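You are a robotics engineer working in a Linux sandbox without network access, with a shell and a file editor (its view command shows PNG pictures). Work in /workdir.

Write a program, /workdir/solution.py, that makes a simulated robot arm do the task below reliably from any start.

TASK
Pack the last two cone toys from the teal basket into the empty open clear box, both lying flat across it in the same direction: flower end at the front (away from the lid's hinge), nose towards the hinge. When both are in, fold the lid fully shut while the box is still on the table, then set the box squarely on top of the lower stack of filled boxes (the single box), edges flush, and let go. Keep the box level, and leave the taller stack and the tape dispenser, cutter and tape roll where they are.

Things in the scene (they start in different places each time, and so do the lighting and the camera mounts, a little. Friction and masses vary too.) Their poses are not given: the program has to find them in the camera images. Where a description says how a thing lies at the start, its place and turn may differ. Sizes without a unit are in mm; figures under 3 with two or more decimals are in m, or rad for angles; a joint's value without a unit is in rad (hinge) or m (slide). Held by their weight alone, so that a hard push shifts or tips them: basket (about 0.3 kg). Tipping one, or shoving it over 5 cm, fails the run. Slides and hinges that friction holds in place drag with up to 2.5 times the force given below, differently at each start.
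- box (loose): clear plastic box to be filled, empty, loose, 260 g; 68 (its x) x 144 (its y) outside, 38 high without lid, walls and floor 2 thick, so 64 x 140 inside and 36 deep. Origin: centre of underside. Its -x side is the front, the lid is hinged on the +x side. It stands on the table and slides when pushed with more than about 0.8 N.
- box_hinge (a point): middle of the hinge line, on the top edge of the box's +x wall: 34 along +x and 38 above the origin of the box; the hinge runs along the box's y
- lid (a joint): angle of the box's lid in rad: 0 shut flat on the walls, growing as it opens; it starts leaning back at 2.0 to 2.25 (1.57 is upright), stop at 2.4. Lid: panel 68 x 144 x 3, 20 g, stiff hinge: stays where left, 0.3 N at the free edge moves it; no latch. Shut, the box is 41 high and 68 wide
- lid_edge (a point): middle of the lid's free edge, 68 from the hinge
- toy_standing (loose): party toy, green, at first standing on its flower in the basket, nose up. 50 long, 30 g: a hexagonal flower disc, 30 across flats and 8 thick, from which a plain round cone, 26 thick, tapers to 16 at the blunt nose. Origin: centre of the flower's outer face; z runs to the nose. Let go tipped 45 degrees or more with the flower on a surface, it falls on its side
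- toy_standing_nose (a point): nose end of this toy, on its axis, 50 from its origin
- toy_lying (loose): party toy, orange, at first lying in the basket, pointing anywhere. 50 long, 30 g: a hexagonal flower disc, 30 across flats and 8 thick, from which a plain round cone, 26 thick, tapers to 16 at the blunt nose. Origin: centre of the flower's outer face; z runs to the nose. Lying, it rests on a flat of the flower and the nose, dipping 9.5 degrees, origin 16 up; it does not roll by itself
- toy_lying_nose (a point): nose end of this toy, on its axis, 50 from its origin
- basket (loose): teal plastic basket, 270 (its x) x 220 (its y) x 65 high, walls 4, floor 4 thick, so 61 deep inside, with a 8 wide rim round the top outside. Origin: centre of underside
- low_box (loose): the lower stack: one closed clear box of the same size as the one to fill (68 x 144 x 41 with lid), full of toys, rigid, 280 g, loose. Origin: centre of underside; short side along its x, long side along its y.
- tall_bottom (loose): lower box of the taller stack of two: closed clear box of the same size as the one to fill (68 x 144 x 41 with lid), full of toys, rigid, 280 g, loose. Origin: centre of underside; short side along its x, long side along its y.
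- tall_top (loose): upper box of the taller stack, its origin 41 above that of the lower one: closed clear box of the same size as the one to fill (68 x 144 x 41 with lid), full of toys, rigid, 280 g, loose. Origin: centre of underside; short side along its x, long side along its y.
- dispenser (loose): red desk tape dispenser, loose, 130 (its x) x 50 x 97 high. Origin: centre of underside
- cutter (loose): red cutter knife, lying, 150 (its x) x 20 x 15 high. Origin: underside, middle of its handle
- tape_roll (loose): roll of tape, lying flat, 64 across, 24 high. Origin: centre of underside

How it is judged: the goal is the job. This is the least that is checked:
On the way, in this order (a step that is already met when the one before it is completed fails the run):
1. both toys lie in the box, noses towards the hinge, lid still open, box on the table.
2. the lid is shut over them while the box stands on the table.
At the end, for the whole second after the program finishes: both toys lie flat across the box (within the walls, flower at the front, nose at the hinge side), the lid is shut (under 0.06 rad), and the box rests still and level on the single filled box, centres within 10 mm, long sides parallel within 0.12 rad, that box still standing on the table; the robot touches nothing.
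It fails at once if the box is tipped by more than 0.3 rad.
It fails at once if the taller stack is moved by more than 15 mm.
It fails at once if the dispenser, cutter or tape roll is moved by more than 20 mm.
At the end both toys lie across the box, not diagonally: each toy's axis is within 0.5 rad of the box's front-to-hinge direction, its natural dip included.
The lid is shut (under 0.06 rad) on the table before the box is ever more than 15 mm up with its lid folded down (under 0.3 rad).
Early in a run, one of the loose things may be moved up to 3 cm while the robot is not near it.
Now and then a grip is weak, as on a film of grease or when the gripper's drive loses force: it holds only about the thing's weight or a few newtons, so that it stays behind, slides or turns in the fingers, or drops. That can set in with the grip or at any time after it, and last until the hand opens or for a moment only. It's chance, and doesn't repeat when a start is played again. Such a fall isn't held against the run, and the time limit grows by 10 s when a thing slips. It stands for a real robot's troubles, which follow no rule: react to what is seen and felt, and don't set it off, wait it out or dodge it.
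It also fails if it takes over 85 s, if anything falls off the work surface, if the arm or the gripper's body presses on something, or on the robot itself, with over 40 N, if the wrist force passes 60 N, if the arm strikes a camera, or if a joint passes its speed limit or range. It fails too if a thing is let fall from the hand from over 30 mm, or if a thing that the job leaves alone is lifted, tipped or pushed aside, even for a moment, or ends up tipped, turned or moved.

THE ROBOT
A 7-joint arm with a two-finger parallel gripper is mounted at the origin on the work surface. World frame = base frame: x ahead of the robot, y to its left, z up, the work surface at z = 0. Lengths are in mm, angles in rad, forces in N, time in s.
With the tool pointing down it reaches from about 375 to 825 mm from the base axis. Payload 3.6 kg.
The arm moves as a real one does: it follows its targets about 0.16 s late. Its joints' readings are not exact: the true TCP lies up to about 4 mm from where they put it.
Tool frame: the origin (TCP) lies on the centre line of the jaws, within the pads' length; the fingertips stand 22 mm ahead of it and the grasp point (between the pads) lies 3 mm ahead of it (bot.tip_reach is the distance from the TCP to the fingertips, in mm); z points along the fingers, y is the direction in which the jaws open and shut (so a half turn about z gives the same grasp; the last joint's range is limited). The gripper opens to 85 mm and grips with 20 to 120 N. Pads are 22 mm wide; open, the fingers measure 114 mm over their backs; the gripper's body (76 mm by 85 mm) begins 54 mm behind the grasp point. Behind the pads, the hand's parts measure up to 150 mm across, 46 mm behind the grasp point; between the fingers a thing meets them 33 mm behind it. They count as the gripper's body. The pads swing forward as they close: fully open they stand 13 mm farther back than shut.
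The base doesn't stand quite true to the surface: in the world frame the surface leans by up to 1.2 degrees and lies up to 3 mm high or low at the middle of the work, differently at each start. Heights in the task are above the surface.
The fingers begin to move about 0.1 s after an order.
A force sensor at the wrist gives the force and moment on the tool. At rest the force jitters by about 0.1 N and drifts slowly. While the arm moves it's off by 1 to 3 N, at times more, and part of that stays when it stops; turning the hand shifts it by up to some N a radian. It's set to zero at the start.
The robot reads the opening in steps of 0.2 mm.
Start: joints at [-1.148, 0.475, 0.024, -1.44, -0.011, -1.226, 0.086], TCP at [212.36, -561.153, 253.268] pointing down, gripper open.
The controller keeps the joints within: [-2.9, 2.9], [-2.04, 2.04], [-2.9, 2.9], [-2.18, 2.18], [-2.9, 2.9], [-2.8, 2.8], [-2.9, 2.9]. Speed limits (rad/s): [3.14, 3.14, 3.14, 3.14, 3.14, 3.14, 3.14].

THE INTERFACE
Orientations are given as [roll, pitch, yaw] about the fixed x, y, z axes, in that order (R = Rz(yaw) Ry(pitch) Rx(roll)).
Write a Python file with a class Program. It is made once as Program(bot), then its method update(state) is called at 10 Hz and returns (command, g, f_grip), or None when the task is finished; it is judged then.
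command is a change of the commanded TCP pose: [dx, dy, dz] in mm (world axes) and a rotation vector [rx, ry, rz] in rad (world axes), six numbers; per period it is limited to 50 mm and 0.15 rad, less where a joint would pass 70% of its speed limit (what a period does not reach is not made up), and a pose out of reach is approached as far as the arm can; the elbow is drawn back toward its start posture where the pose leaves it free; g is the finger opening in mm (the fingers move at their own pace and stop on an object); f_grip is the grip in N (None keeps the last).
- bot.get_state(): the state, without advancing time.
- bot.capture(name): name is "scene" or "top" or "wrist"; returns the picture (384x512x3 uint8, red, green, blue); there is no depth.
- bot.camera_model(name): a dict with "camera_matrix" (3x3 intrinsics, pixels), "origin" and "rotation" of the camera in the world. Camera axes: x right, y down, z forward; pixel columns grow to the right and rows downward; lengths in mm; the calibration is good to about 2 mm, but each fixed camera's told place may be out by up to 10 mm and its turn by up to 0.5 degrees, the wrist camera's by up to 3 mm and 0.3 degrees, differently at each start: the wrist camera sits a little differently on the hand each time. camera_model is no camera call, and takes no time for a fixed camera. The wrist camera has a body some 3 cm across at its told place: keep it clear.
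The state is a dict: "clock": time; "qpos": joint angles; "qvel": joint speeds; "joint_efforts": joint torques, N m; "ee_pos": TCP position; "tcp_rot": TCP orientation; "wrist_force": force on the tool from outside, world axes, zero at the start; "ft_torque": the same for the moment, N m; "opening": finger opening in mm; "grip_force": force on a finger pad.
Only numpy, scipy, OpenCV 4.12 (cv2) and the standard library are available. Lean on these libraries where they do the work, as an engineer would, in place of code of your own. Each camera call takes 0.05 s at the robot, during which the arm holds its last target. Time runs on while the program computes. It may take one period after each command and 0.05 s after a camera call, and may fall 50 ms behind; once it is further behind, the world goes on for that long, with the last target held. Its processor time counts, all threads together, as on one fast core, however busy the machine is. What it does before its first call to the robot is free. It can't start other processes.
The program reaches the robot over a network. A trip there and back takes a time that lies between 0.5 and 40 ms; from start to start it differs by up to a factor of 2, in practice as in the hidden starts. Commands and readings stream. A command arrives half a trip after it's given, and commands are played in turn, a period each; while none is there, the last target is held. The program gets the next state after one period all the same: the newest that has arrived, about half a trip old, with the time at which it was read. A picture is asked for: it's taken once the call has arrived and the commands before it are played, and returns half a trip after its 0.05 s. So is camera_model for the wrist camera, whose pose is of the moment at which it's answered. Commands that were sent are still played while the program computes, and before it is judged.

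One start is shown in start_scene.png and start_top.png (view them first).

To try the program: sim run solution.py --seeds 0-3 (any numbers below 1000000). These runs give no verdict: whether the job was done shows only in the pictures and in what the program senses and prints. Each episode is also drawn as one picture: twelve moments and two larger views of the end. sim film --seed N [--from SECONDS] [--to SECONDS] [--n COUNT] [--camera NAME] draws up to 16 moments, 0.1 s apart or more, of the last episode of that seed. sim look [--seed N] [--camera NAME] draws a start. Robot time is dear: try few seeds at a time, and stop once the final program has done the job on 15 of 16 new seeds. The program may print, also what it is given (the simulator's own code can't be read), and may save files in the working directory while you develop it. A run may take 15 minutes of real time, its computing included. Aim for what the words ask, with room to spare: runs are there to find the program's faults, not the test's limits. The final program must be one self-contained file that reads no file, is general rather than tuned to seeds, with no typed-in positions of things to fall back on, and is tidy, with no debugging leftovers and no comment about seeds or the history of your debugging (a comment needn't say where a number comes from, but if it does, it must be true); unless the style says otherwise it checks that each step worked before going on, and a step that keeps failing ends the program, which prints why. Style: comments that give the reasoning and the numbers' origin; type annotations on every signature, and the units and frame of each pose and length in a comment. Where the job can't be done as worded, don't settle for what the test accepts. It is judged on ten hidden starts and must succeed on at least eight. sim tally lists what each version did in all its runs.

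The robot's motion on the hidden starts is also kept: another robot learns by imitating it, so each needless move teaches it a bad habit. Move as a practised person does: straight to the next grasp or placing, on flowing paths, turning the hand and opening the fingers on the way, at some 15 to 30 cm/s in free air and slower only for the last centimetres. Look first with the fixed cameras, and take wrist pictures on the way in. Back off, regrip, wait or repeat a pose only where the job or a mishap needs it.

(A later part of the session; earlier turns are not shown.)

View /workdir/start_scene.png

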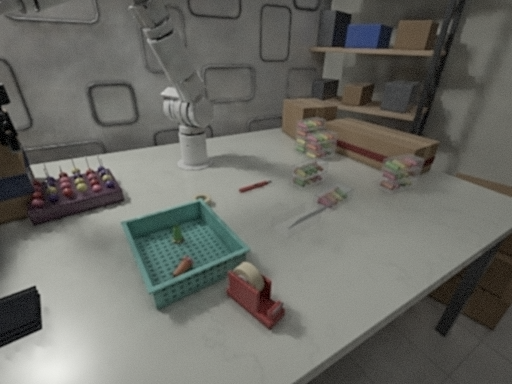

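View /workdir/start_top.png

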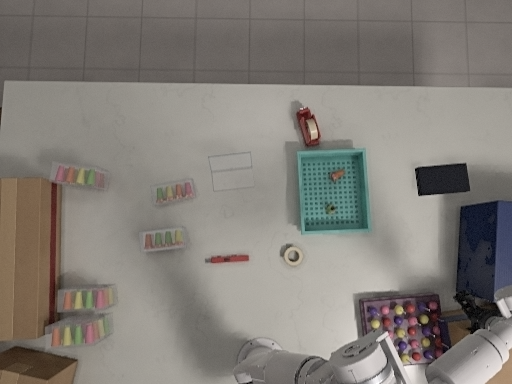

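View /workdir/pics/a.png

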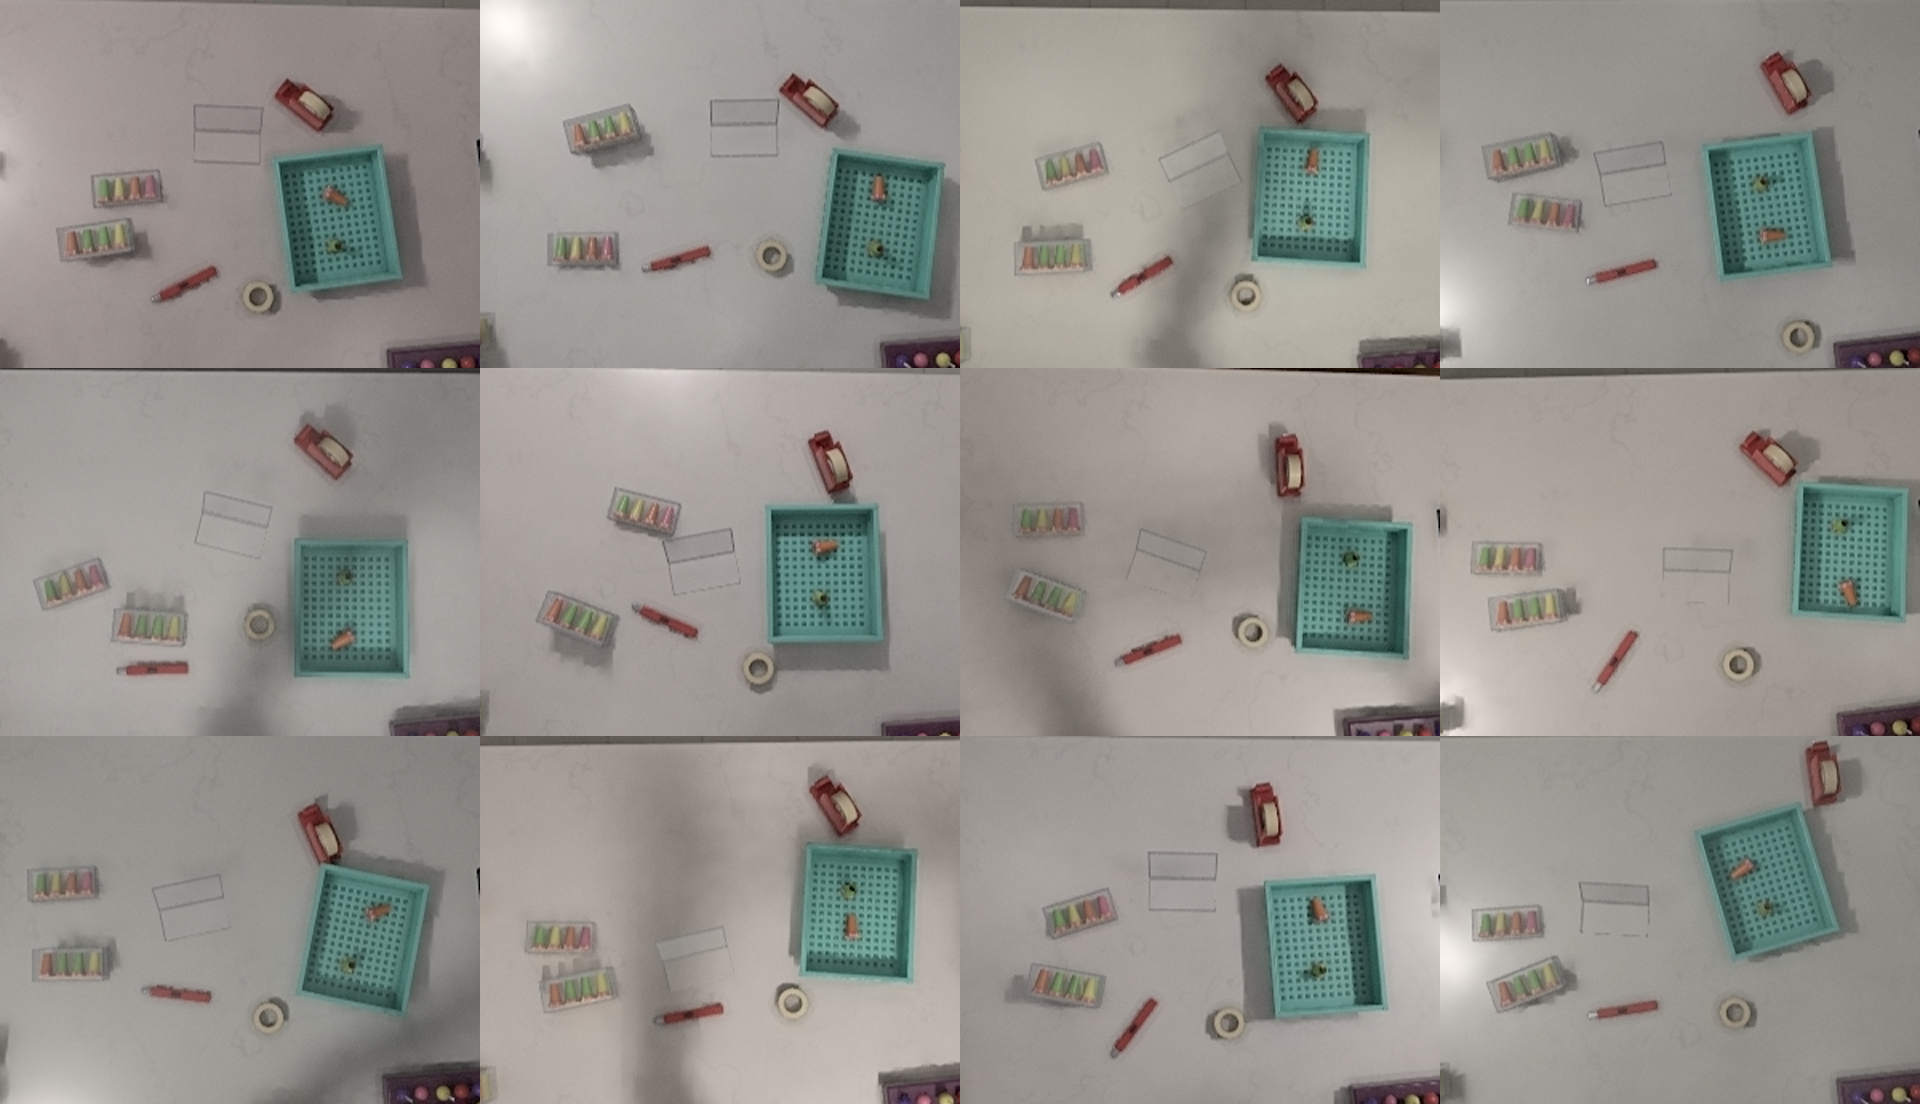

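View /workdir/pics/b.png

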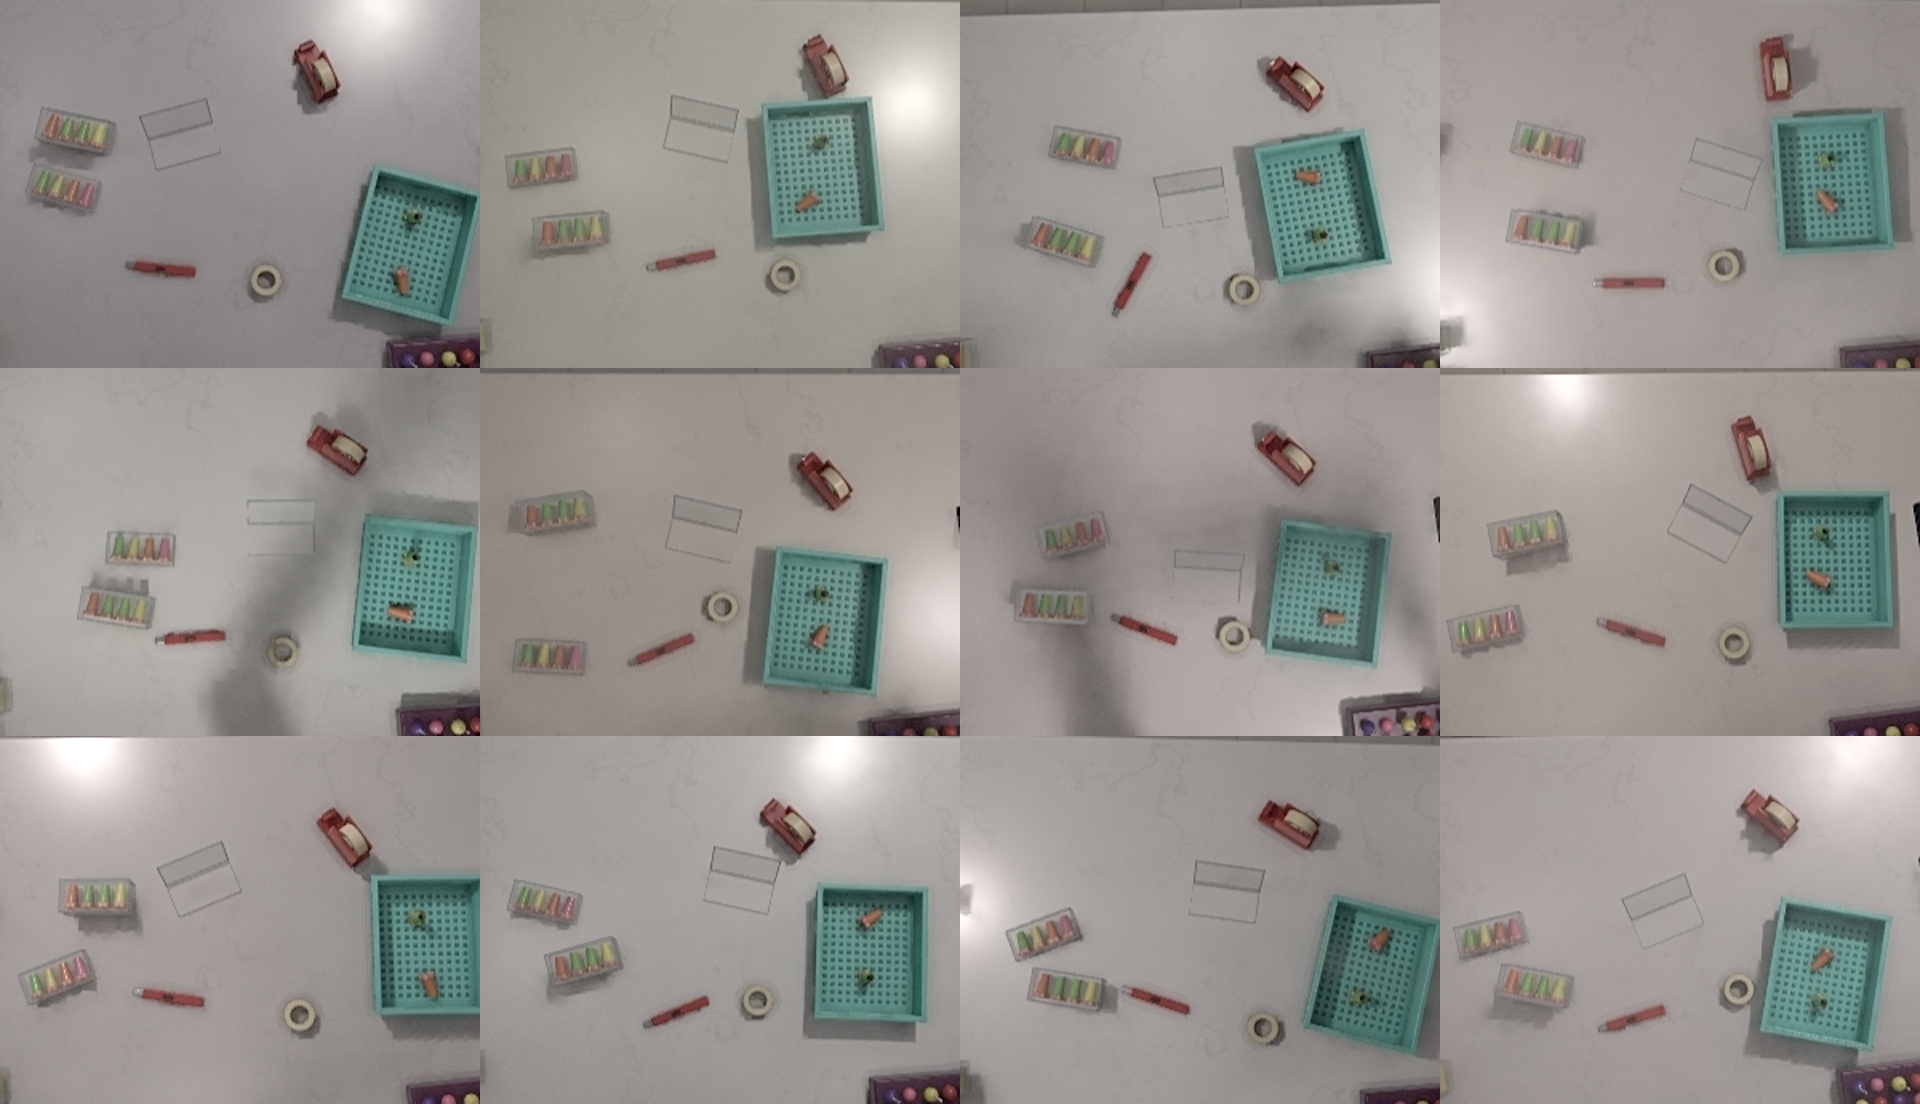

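```bash
cd /workdir; cat > pb.py <<'E'
import numpy as np, pickle, time
from scipy.spatial.transform import Rotation as Rot
def R_(yaw,tilt=0.): return Rot.from_euler('z',yaw)*Rot.from_euler('y',tilt)*Rot.from_euler('x',np.pi)
class Base:
    def __init__(self, bot):
        self.bot=bot; self.gen=None; self.log=[]; self.pics=[]; self.g=85; self.f=30
    def update(self,s):
        self.s=s
        if self.gen is None:
            self.p=s['ee_pos'].copy(); self.R=Rot.from_euler('xyz',s['tcp_rot']); self.gen=self.run()
        self.log.append(dict(s,cp=self.p.copy(),cR=self.R.as_matrix(),g=self.g))
        try: p,R=next(self.gen)
        except StopIteration:
            pickle.dump((self.log,self.pics),open('/workdir/data/%s.pkl'%self.name,'wb')); return None
        c=np.r_[p-self.p,(R*self.R.inv()).as_rotvec()]; self.p=np.array(p,float); self.R=R
        return c,self.g,self.f
    def snap(self,n='wrist',tag=''):
        t0=self.bot.get_state(); m0=self.bot.camera_model(n); t1=self.bot.get_state(); im=self.bot.capture(n); t2=self.bot.get_state(); m=self.bot.camera_model(n)
        self.pics.append(dict(n=n,im=im,m=m,m0=m0,s=[t0,t1,t2,self.bot.get_state()],tag=tag))
    def go(self,p,R=None,v=250,wait=0,snaps=()):
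        R=self.R if R is None else R
        p0,R0=self.p.copy(),self.R; p=np.array(p,float); rv=(R*R0.inv()).as_rotvec()
        n=int(max(np.linalg.norm(p-p0)/v,np.linalg.norm(rv)/0.8)*15)+2
        for i in range(1,n+1):
            u=i/n;u=u*u*(3-2*u)
            yield p0+u*(p-p0),Rot.from_rotvec(u*rv)*R0
            if snaps and i%snaps==0: self.snap(tag='mv')
        for i in range(wait): yield p,R
    def hold(self,n):
        for i in range(n): yield self.p,self.R
E
python3 - <<'E'
import pickle,numpy as np
from scipy.spatial.transform import Rotation as Rot
d=pickle.load(open('data/s0.pkl','rb'));m=d['top_m'];R=Rot.from_euler('xyz',m['rotation']).as_matrix()
def bp(u,v,z):
    r=R@np.linalg.solve(m['camera_matrix'],[u/4+120-.375,v/4+90-.375,1]);return (m['origin']+r*(z-m['origin'][2])/r[2]).round(1)
for n,a in dict(o=(805,540,17),of=(805,512,17),on=(806,574,14),g=(807,655,10),box=(412,495,38),h1=(326,462,38),h2=(492,448,38),low=(244,326,41),tall=(130,520,82),bask=(828,588,65)).items():print(n,bp(*a))
for k in '01':
  d=pickle.load(open(f'data/s{k}.pkl','rb'));s=d['state'];Rt=Rot.from_euler('xyz',s['tcp_rot']);w=d['wrist_m']
  print(Rt.inv().apply(w['origin']-s['ee_pos']),(Rt.inv()*Rot.from_euler('xyz',w['rotation'])).as_matrix().round(3))
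E
```

```text
o [ 466.2 -218.1   17. ]
of [ 489.9 -218.7   17. ]
on [ 437.5 -218.6   14. ]
g [ 369.2 -218.3   10. ]
box [506.8 113.4  38. ]
h1 [535.3 185.8  38. ]
h2 [545.6  46.   38. ]
low [651.4 255.4  41. ]
tall [486.5 338.1  82. ]
bask [ 425.8 -228.7   65. ]
[  71.36479646    7.96276505 -119.9226423 ] [[-0.001 -0.96  -0.282]
 [ 1.    -0.001 -0.   ]
 [-0.    -0.282  0.96 ]]
[  71.33703027    7.95758267 -119.83071113] [[-0.001 -0.959 -0.282]
 [ 1.    -0.001 -0.   ]
 [-0.    -0.282  0.959]]
```

```bash
cd /workdir; cat pb.py > probe1.py; cat >> probe1.py <<'E'
class Program(Base):
    name='p1'
    def run(self):
        self.snap('top');self.snap('scene')
        yield from self.go([410,-220,170],R_(0),wait=5,snaps=6); self.snap(tag='b170')
        yield from self.go([440,-220,100],R_(0),wait=5); self.snap(tag='b100')
        yield from self.go([369,-220,100],R_(-1.57),wait=5); self.snap(tag='g100')
        yield from self.go([420,-220,110],R_(-2.6,-0.8),wait=5); self.snap(tag='gt');self.snap('scene')
        yield from self.go([500,110,200],R_(0.07),wait=5,snaps=8); self.snap(tag='x200')
        yield from self.go([500,110,110],R_(0.07),wait=5); self.snap(tag='x110');self.snap('top');self.snap('scene')
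        self.g=0
        yield from self.go([500,110,150],R_(0.07,0.4),wait=8); self.snap(tag='xt')
        self.g=85
        yield from self.go([500,110,150],R_(1.64),wait=5); self.snap(tag='x90')
        yield from self.go([650,220,170],R_(1.57),wait=5,snaps=4); self.snap(tag='l170')
        yield from self.go([650,255,110],R_(1.57),wait=5); self.snap(tag='l110')
        yield from self.go([650,255,110],R_(1.57),wait=1)
        yield from self.go([560,255,200],R_(0),wait=5); self.snap(tag='l0')
E
sim run probe1.py --seeds 0; python3 - <<'E'
import pickle,cv2,numpy as np
log,pics=pickle.load(open('/workdir/data/p1.pkl','rb'))
ims=[]
for p in pics:
    print(p['n'],p['tag'],[round(s['clock'],3) for s in p['s']],p['m0']['origin'].round(1),p['m']['origin'].round(1),p['s'][0]['qpos'].round(2))
    if p['tag'] not in('mv',''): ims.append(cv2.putText(p['im'][...,::-1].copy(),p['tag'],(5,20),0,.7,(0,0,255),2))
ims+=[ims[0]*0]*(12-len(ims))
cv2.imwrite('/workdir/pics/a.png',np.vstack([np.hstack(ims[4*r:4*r+4]) for r in range(3)]))
E
```

View /workdir/pics/a.png

```text
seed 0: ran (34.0 s)
  peaks (forces smoothed over 0.04 s; joint_speed as a share of its limit): {'wrist_N': 1.97, 'joint_speed': 0.29}
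seed 0 drawn, picture: /workdir/pics/film_3_0.png
1 run
top  [0.0, 0.0, 0.058, 0.058] [ 434.6  -19.1 1362.2] [ 434.6  -19.1 1362.2] [-1.14  0.48  0.03 -1.44 -0.01 -1.23  0.09]
scene  [0.058, 0.058, 0.125, 0.125] [1116.5 -366.9  497.7] [1116.5 -366.9  497.7] [-1.14  0.48  0.03 -1.44 -0.01 -1.23  0.09]
wrist mv [0.725, 0.742, 0.808, 0.833] [ 254.2 -598.8  366.1] [ 264.9 -586.4  363.7] [-1.12  0.44  0.04 -1.51 -0.02 -1.19  0.04]
wrist mv [1.433, 1.45, 1.517, 1.533] [ 334.9 -485.   341.9] [ 347.1 -465.9  338. ] [-0.97  0.34  0.09 -1.73 -0.04 -1.07 -0.11]
wrist mv [2.133, 2.15, 2.217, 2.233] [ 420.3 -341.9  312.8] [ 429.7 -324.2  309.3] [-0.77  0.28  0.17 -1.91 -0.06 -0.96 -0.23]
wrist mv [2.833, 2.85, 2.917, 2.942] [ 472.4 -239.7  294.6] [ 475.  -234.   292.8] [-0.59  0.28  0.21 -1.97 -0.08 -0.9  -0.3 ]
wrist b170 [3.542, 3.558, 3.625, 3.642] [ 476.1 -229.3  289.6] [ 476.4 -229.3  289.8] [-0.53  0.29  0.16 -1.97 -0.06 -0.89 -0.33]
wrist b100 [4.742, 4.758, 4.825, 4.842] [ 507.1 -229.6  220.6] [ 507.2 -229.6  220.5] [-0.44  0.45  0.08 -1.95 -0.06 -0.74 -0.32]
wrist g100 [8.442, 8.458, 8.525, 8.55] [ 356.8 -292.5  219.8] [ 356.8 -292.5  219.6] [-0.16  0.46 -0.36 -2.01  0.24 -0.71  0.91]
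wrist gt [11.65, 11.667, 11.733, 11.75] [ 443.5 -196.1  244.6] [ 443.2 -196.2  244.8] [ 0.2   0.93 -0.53 -1.58 -0.13 -1.31  2.41]
scene  [11.75, 11.75, 11.817, 11.817] [1116.5 -366.9  497.7] [1116.5 -366.9  497.7] [ 0.19  0.92 -0.52 -1.58 -0.14 -1.31  2.42]
wrist mv [12.617, 12.633, 12.7, 12.717] [ 445.  -185.9  249.8] [ 446.  -182.7  250.9] [ 0.18  0.86 -0.42 -1.63 -0.23 -1.29  2.42]
wrist mv [13.517, 13.533, 13.6, 13.625] [ 458.  -146.7  264.2] [ 459.9 -141.4  266.2] [ 0.24  0.73 -0.3  -1.75 -0.35 -1.22  2.24]
wrist mv [14.425, 14.442, 14.508, 14.525] [481.7 -92.2 281.9] [484.6 -85.9 283.7] [ 0.3   0.56 -0.16 -1.87 -0.43 -1.13  1.9 ]
wrist mv [15.325, 15.342, 15.408, 15.425] [514.6 -23.8 298.1] [517.8 -16.8 299.6] [ 0.3   0.41 -0.02 -1.93 -0.41 -1.02  1.41]
wrist mv [16.225, 16.242, 16.308, 16.333] [542.5  44.2 308.6] [545.1  50.8 309.8] [ 0.24  0.33  0.1  -1.91 -0.26 -0.97  0.84]
wrist mv [17.133, 17.15, 17.217, 17.233] [561.4  94.2 318.5] [562.4  97.3 319.7] [ 0.19  0.32  0.15 -1.84 -0.11 -0.99  0.41]
wrist x200 [18.133, 18.15, 18.217, 18.233] [567.3 105.5 320.2] [567.3 105.6 320.2] [ 0.22  0.34  0.12 -1.8  -0.05 -1.01  0.29]
wrist x110 [19.433, 19.45, 19.517, 19.542] [567.  105.5 230.2] [566.7 105.4 229.9] [ 0.27  0.47  0.05 -1.89 -0.04 -0.79  0.28]
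top  [19.542, 19.542, 19.608, 19.608] [ 434.6  -19.1 1362.2] [ 434.6  -19.1 1362.2] [ 0.28  0.47  0.04 -1.89 -0.03 -0.79  0.27]
scene  [19.608, 19.608, 19.675, 19.675] [1116.5 -366.9  497.7] [1116.5 -366.9  497.7] [ 0.28  0.47  0.04 -1.89 -0.03 -0.79  0.27]
wrist xt [21.375, 21.392, 21.458, 21.475] [608.4 107.8 233. ] [608.3 108.  233. ] [ 0.2   0.62  0.1  -1.53  0.03 -1.38  0.22]
wrist x90 [25.175, 25.192, 25.258, 25.275] [497.5 179.7 271.2] [497.8 179.9 271.5] [ 0.19  0.39  0.15 -1.88 -0.08 -0.88 -1.26]
wrist mv [25.675, 25.7, 25.767, 25.783] [515.2 191.8 272.6] [525.8 199.5 273.9] [ 0.22  0.42  0.13 -1.82 -0.07 -0.9  -1.25]
wrist mv [26.183, 26.2, 26.267, 26.283] [576.6 233.7 280.3] [590.9 243.9 282. ] [ 0.26  0.52  0.13 -1.62 -0.08 -1.   -1.18]
wrist mv [26.683, 26.7, 26.767, 26.783] [638.3 277.4 288. ] [645.7 282.7 288.8] [ 0.3   0.64  0.14 -1.39 -0.1  -1.11 -1.11]
wrist l170 [27.383, 27.408, 27.475, 27.492] [653.6 289.8 290.3] [653.6 289.8 290.3] [ 0.32  0.68  0.14 -1.31 -0.1  -1.16 -1.1 ]
wrist l110 [28.592, 28.608, 28.675, 28.692] [653.4 324.6 230.1] [653.3 324.5 229.9] [ 0.38  0.76  0.11 -1.32 -0.09 -1.06 -1.06]
wrist l0 [32.592, 32.608, 32.675, 32.692] [626.7 245.6 320.2] [626.8 245.5 320.2] [ 0.61  0.58 -0.16 -1.44  0.09 -1.14  0.44]
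```

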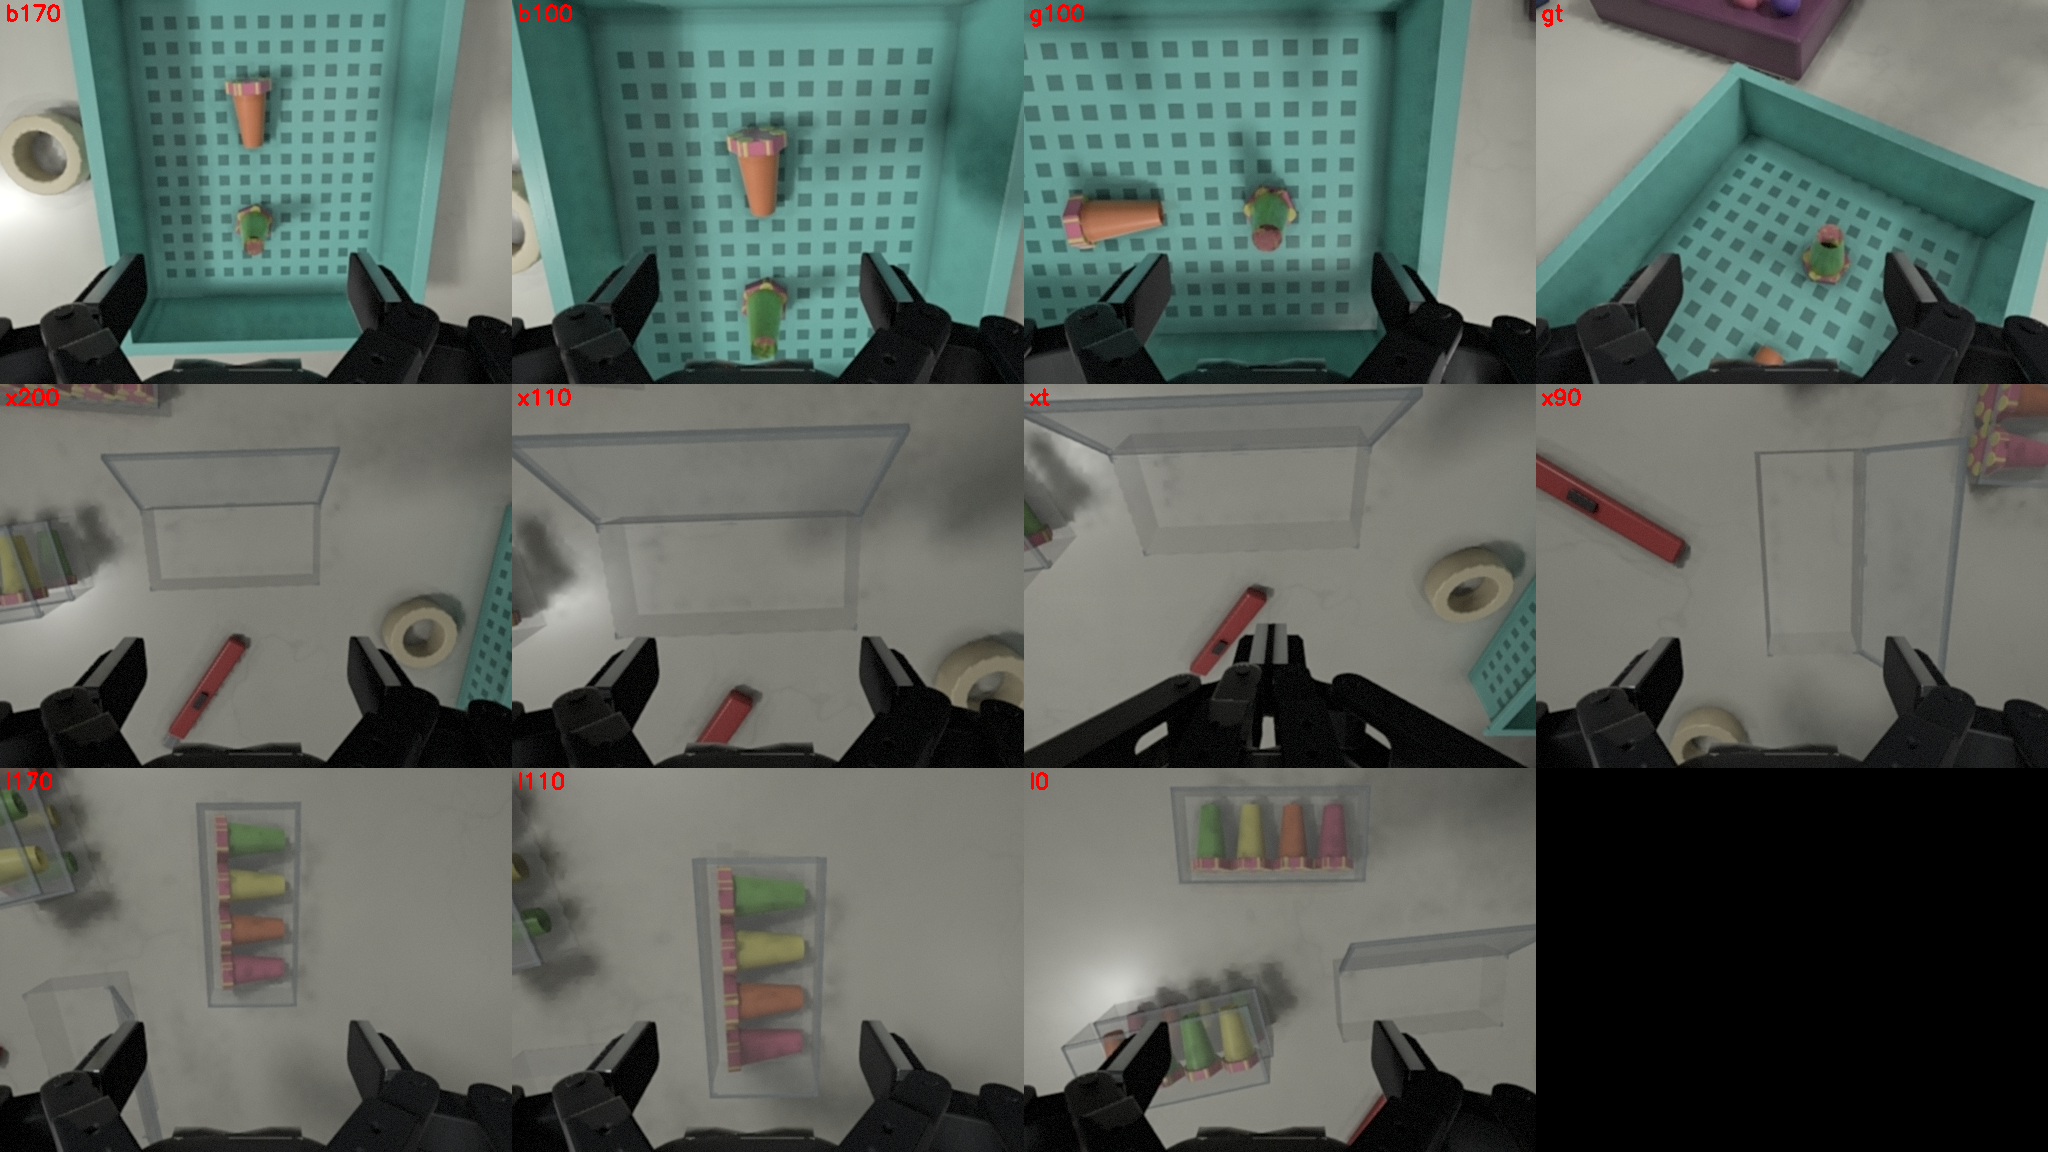

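```bash
cd /workdir; python3 - <<'E'
import pickle,cv2,numpy as np
from scipy.spatial.transform import Rotation as Rot
from scipy.optimize import least_squares
log,pics=pickle.load(open('/workdir/data/p1.pkl','rb'))
P={p['tag']:p['im'][...,::-1] for p in pics}
def up(i,f): return cv2.resize(i,None,fx=f,fy=f,interpolation=cv2.INTER_CUBIC)
def st(i): return np.clip((i.astype(float)-70)*2.5,0,255).astype(np.uint8)
cv2.imwrite('pics/a.png',np.vstack([np.hstack([up(st(P['x110'][:300]),2),up(st(P['x90'][:300]),2)]),np.hstack([up(st(P['l110'][60:360]),2),np.hstack([up(P['g100'][140:290,20:148],4),up(P['g100'][140:290,180:308],4)])])]))
def fk(q,L,sg):
    R=np.eye(3);p=np.zeros(3)
    for i in range(7):
        R=R@Rot.from_euler('z' if i%2==0 else 'y',q[i]*sg[i]).as_matrix()
        p=p+R@L[i]
    return p,R
sg=[1,1,1,-1,1,-1,1]
def LL(x): return [np.array(v) for v in ([x[4],0,x[0]],[0,0,x[1]],[x[5],0,0],[x[6],0,x[2]],[0,x[8],0],[x[7],0,x[3]],[0,0,0])]
S=log[::5]
r=least_squares(lambda x:np.concatenate([fk(s['qpos'],LL(x),sg)[0]-s['ee_pos'] for s in S]),[300,400,400,300,0,0,0,0,0]);print(r.x.round(2),abs(r.fun).max())
for s in S[::12]: print((Rot.from_matrix(fk(s['qpos'],LL(r.x),sg)[1]).inv()*Rot.from_euler('xyz',s['tcp_rot'])).as_rotvec().round(3))
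for s in log[:60]: print(round(s['clock'],3),s['cp'].round(1),s['ee_pos'].round(1),s['wrist_force'].round(2))
for s in log[175:215]: print(round(s['clock'],3),s['g'],s['opening'],s['grip_force'],s['wrist_force'].round(2))
E
```

View /workdir/pics/a.png

View /workdir/pics/film_3_0.png

```text
[332.52 434.3  405.07 277.72  58.18   3.39  59.23   7.52 -46.64] 16.665765525396978
[0.    0.    3.141]
[-0.    -0.     3.141]
[ 0.    -0.     3.141]
[ 0.    -0.     3.141]
[0.    0.    3.141]
0.0 [ 216.7 -559.6  252.9] [ 216.7 -559.6  252.9] [0. 0. 0.]
0.225 [ 217.6 -558.   252.5] [ 216.8 -559.6  253. ] [-0.   -0.07 -0.23]
0.325 [ 220.2 -553.4  251.4] [ 216.6 -559.7  253.7] [-0.23 -0.3  -0.03]
0.425 [ 224.4 -546.1  249.6] [ 216.2 -558.8  253.8] [-0.39 -0.26  0.19]
0.525 [ 230.  -536.3  247.2] [ 215.3 -554.   251.9] [-0.22 -0.19 -0.67]
0.625 [ 236.8 -524.3  244.3] [ 217.7 -545.8  249.7] [-1.6  -0.32 -0.17]
0.725 [ 244.8 -510.3  240.9] [ 227.7 -533.7  246.7] [-0.57 -0.78 -0.2 ]
0.933 [ 253.7 -494.6  237. ] [ 242.3 -512.1  242.1] [-0.42 -0.46 -0.54]
1.033 [ 263.4 -477.5  232.9] [ 242.5 -506.1  239.4] [ 0.19 -0.63  0.38]
1.133 [ 273.8 -459.3  228.4] [ 248.5 -490.9  235.9] [-0.59  0.38 -0.43]
1.233 [ 284.7 -440.1  223.7] [ 262.5 -473.   231.7] [-0.28 -0.   -0.38]
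1.333 [ 296.  -420.2  218.9] [ 275.7 -453.2  227.3] [-0.19  0.92 -0.4 ]
1.433 [ 307.6 -400.   213.9] [ 286.1 -434.2  222.7] [-0.32 -0.75 -0.3 ]
1.633 [ 319.2 -379.6  209. ] [ 302.4 -404.   215.6] [-0.32 -0.51  0.64]
1.733 [ 330.7 -359.4  204. ] [ 306.3 -395.   212. ] [-0.02 -0.34 -0.23]
1.833 [ 342.  -339.5  199.2] [ 315.7 -375.9  207.5] [-0.92  0.03 -0.21]
1.933 [ 352.9 -320.3  194.5] [ 330.7 -354.2  202.8] [0.26 0.01 0.41]
2.033 [ 363.3 -302.1  190. ] [ 343.1 -333.7  198.2] [-0.06  0.07  0.08]
2.133 [ 373.  -285.   185.9] [ 353.5 -314.9  193.6] [-0.69  0.35  0.17]
2.333 [ 381.9 -269.3  182. ] [ 368.  -288.5  187.2] [-0.5   0.25 -0.24]
2.433 [ 389.9 -255.3  178.6] [ 371.9 -280.8  184.5] [-0.62 -0.07 -0.38]
2.533 [ 396.7 -243.3  175.7] [ 377.  -269.6  181.5] [-2.64 -0.53 -0.41]
2.633 [ 402.3 -233.5  173.3] [ 387.6 -253.8  179.1] [-0.41 -0.7  -0.36]
2.733 [ 406.5 -226.2  171.5] [ 396.6 -239.3  177.2] [ 0.46  1.42 -0.74]
2.833 [ 409.1 -221.6  170.4] [ 401.2 -231.   174.8] [-0.24  0.68 -0.26]
3.042 [ 410. -220.  170.] [ 405.1 -223.1  171.5] [-0.52  0.16 -0.16]
3.142 [ 410. -220.  170.] [ 405.1 -222.5  170.8] [-0.39 -0.46 -0.32]
3.242 [ 410. -220.  170.] [ 404.6 -221.8  170.1] [-0.5  -0.3   0.07]
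3.342 [ 410. -220.  170.] [ 403.8 -221.2  169.4] [-0.83 -0.28 -0.25]
3.442 [ 410. -220.  170.] [ 403.7 -221.1  169.5] [-1.03 -0.17  0.  ]
3.542 [ 410. -220.  170.] [ 404.5 -221.3  169.8] [-0.88  0.11 -0.25]
3.742 [ 412.2 -220.   164.8] [ 405.4 -221.5  170. ] [-1.15 -0.11 -0.08]
3.842 [ 417.8 -220.   151.9] [ 406.8 -221.6  167.3] [-1.08 -0.14  0.7 ]
3.942 [ 425. -220.  135.] [ 411.  -221.5  158.9] [-1.27  0.21 -0.14]
4.042 [ 432.2 -220.   118.1] [ 417.3 -221.4  145.4] [-0.81 -0.16  0.57]
4.142 [ 437.8 -220.   105.2] [ 423.8 -221.3  129.6] [-0.67 -0.71 -0.46]
4.242 [ 440. -220.  100.] [ 429.3 -221.   114.7] [-0.37 -0.53 -0.23]
4.342 [ 440. -220.  100.] [ 433.3 -221.1  105.4] [-1.02 -0.28 -1.27]
4.442 [ 440. -220.  100.] [ 435.6 -221.8  101.8] [-0.31 -0.09 -0.37]
4.542 [ 440. -220.  100.] [ 435.9 -222.   100.9] [-0.61 -0.07  0.15]
4.642 [ 440. -220.  100.] [ 436.  -221.9  100.7] [-0.64 -0.25  0.15]
4.742 [ 440. -220.  100.] [ 436.  -221.8  100.6] [-0.85 -0.14  0.14]
4.942 [ 439.8 -220.   100. ] [ 436.1 -221.7  100.5] [-0.72 -0.04  0.08]
5.042 [ 439.2 -220.   100. ] [ 435.9 -221.7  100.4] [-0.83 -0.39  0.  ]
5.142 [ 438.1 -220.   100. ] [ 435.4 -221.7  100.4] [-1.06 -0.44 -0.67]
5.242 [ 436.8 -220.   100. ] [ 434.5 -221.6  100.4] [-0.45 -0.29 -0.09]
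5.342 [ 435.1 -220.   100. ] [ 433.2 -221.6  100.4] [-0.7   0.15 -0.1 ]
5.442 [ 433.1 -220.   100. ] [ 431.7 -221.5  100.5] [-0.69 -0.4   0.14]
5.542 [ 430.8 -220.   100. ] [ 430.2 -221.6  100.7] [-0.39 -0.12 -0.11]
5.642 [ 428.3 -220.   100. ] [ 428.7 -221.9  101. ] [-0.86  0.02 -0.29]
5.742 [ 425.5 -220.   100. ] [ 427.2 -222.2  101.4] [-0.17 -0.05  0.41]
5.842 [ 422.6 -220.   100. ] [ 425.3 -222.4  101.7] [ 0.22 -0.25 -0.3 ]
5.942 [ 419.5 -220.   100. ] [ 422.5 -222.4  101.7] [ 0.19 -0.05 -0.15]
6.042 [ 416.3 -220.   100. ] [ 419.5 -222.4  101.7] [-0.13 -0.14  0.14]
6.142 [ 413. -220.  100.] [ 416.4 -222.4  101.6] [-0.48  0.26  0.22]
6.242 [ 409.6 -220.   100. ] [ 413.2 -222.4  101.6] [-0.9   0.18 -0.27]
6.342 [ 406.2 -220.   100. ] [ 409.9 -222.4  101.6] [-0.31  0.06 -0.05]
6.442 [ 402.8 -220.   100. ] [ 406.5 -222.4  101.6] [-0.44  0.3  -0.59]
6.542 [ 399.4 -220.   100. ] [ 403.1 -222.4  101.6] [-0.7  -0.19 -0.08]
6.642 [ 396. -220.  100.] [ 399.7 -222.4  101.6] [-0.    0.12 -0.01]
19.233 85 84.915 0.0 [-0.84  0.49  0.13]
19.333 85 84.915 0.0 [-1.08  0.   -0.45]
19.433 85 84.915 0.0 [-0.78  0.11 -0.12]
19.775 0 84.915 0.0 [-0.68  0.15  0.03]
19.875 0 75.11 0.0 [-1.36 -0.04 -0.6 ]
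19.975 0 61.05 0.0 [-0.76 -0.66 -0.1 ]
20.075 0 46.065000000000005 0.0 [-0.39  0.27 -0.71]
20.175 0 30.34 0.0 [-0.62 -0.48  0.26]
20.275 0 14.43 0.0 [-0.35 -0.8  -0.3 ]
20.375 0 0.5549999999999999 0.0 [-0.11 -0.28 -0.16]
20.475 0 0.0 0.0 [-0.35 -0.04  0.11]
20.575 0 0.0 0.0 [-0.37  0.04  0.17]
20.675 0 0.0 0.0 [-0.19 -0.11 -0.32]
20.775 0 0.0 0.0 [-0.84 -0.02  0.22]
20.875 0 0.0 0.0 [-0.68 -0.31  0.17]
20.975 0 0.0 0.0 [-0.73 -0.12 -0.19]
21.075 0 0.0 0.0 [-0.6   0.11 -0.08]
21.175 0 0.0 0.0 [-0.9  -0.06  0.23]
21.275 0 0.0 0.0 [-0.64  0.12  0.38]
21.375 0 0.0 0.0 [-0.73  0.03  0.62]
21.575 85 0.0 0.0 [-0.48  0.3  -0.01]
21.675 85 10.915 0.0 [-0.59  0.1  -0.28]
21.775 85 25.715 0.0 [-0.53  0.36  0.05]
21.875 85 40.7 0.0 [-0.55 -0.49  0.53]
21.975 85 55.684999999999995 0.0 [-1.1  -0.07  0.16]
22.075 85 69.92999999999999 0.0 [-0.62 -0.22  0.33]
22.175 85 83.25 0.0 [-0.72 -0.22  0.  ]
22.275 85 84.915 0.0 [-0.93 -0.08  0.07]
22.375 85 84.915 0.0 [-0.65  0.59  0.2 ]
22.475 85 84.915 0.0 [-0.66 -0.31 -0.08]
22.575 85 84.915 0.0 [-0.97 -0.07  0.42]
22.675 85 84.915 0.0 [-0.87 -0.62 -0.19]
22.775 85 84.915 0.0 [-0.62 -0.48 -0.04]
22.875 85 84.915 0.0 [-0.42  0.47 -0.08]
22.975 85 84.915 0.0 [-1.23 -0.52 -0.09]
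23.075 85 84.915 0.0 [-0.9  -0.99  0.53]
23.175 85 84.915 0.0 [-1.62 -0.08 -0.48]
23.275 85 84.915 0.0 [-0.85 -0.49 -0.38]
23.375 85 84.915 0.0 [-0.73 -0.4   0.12]
23.475 85 84.915 0.0 [-0.61 -0.77 -0.13]
```

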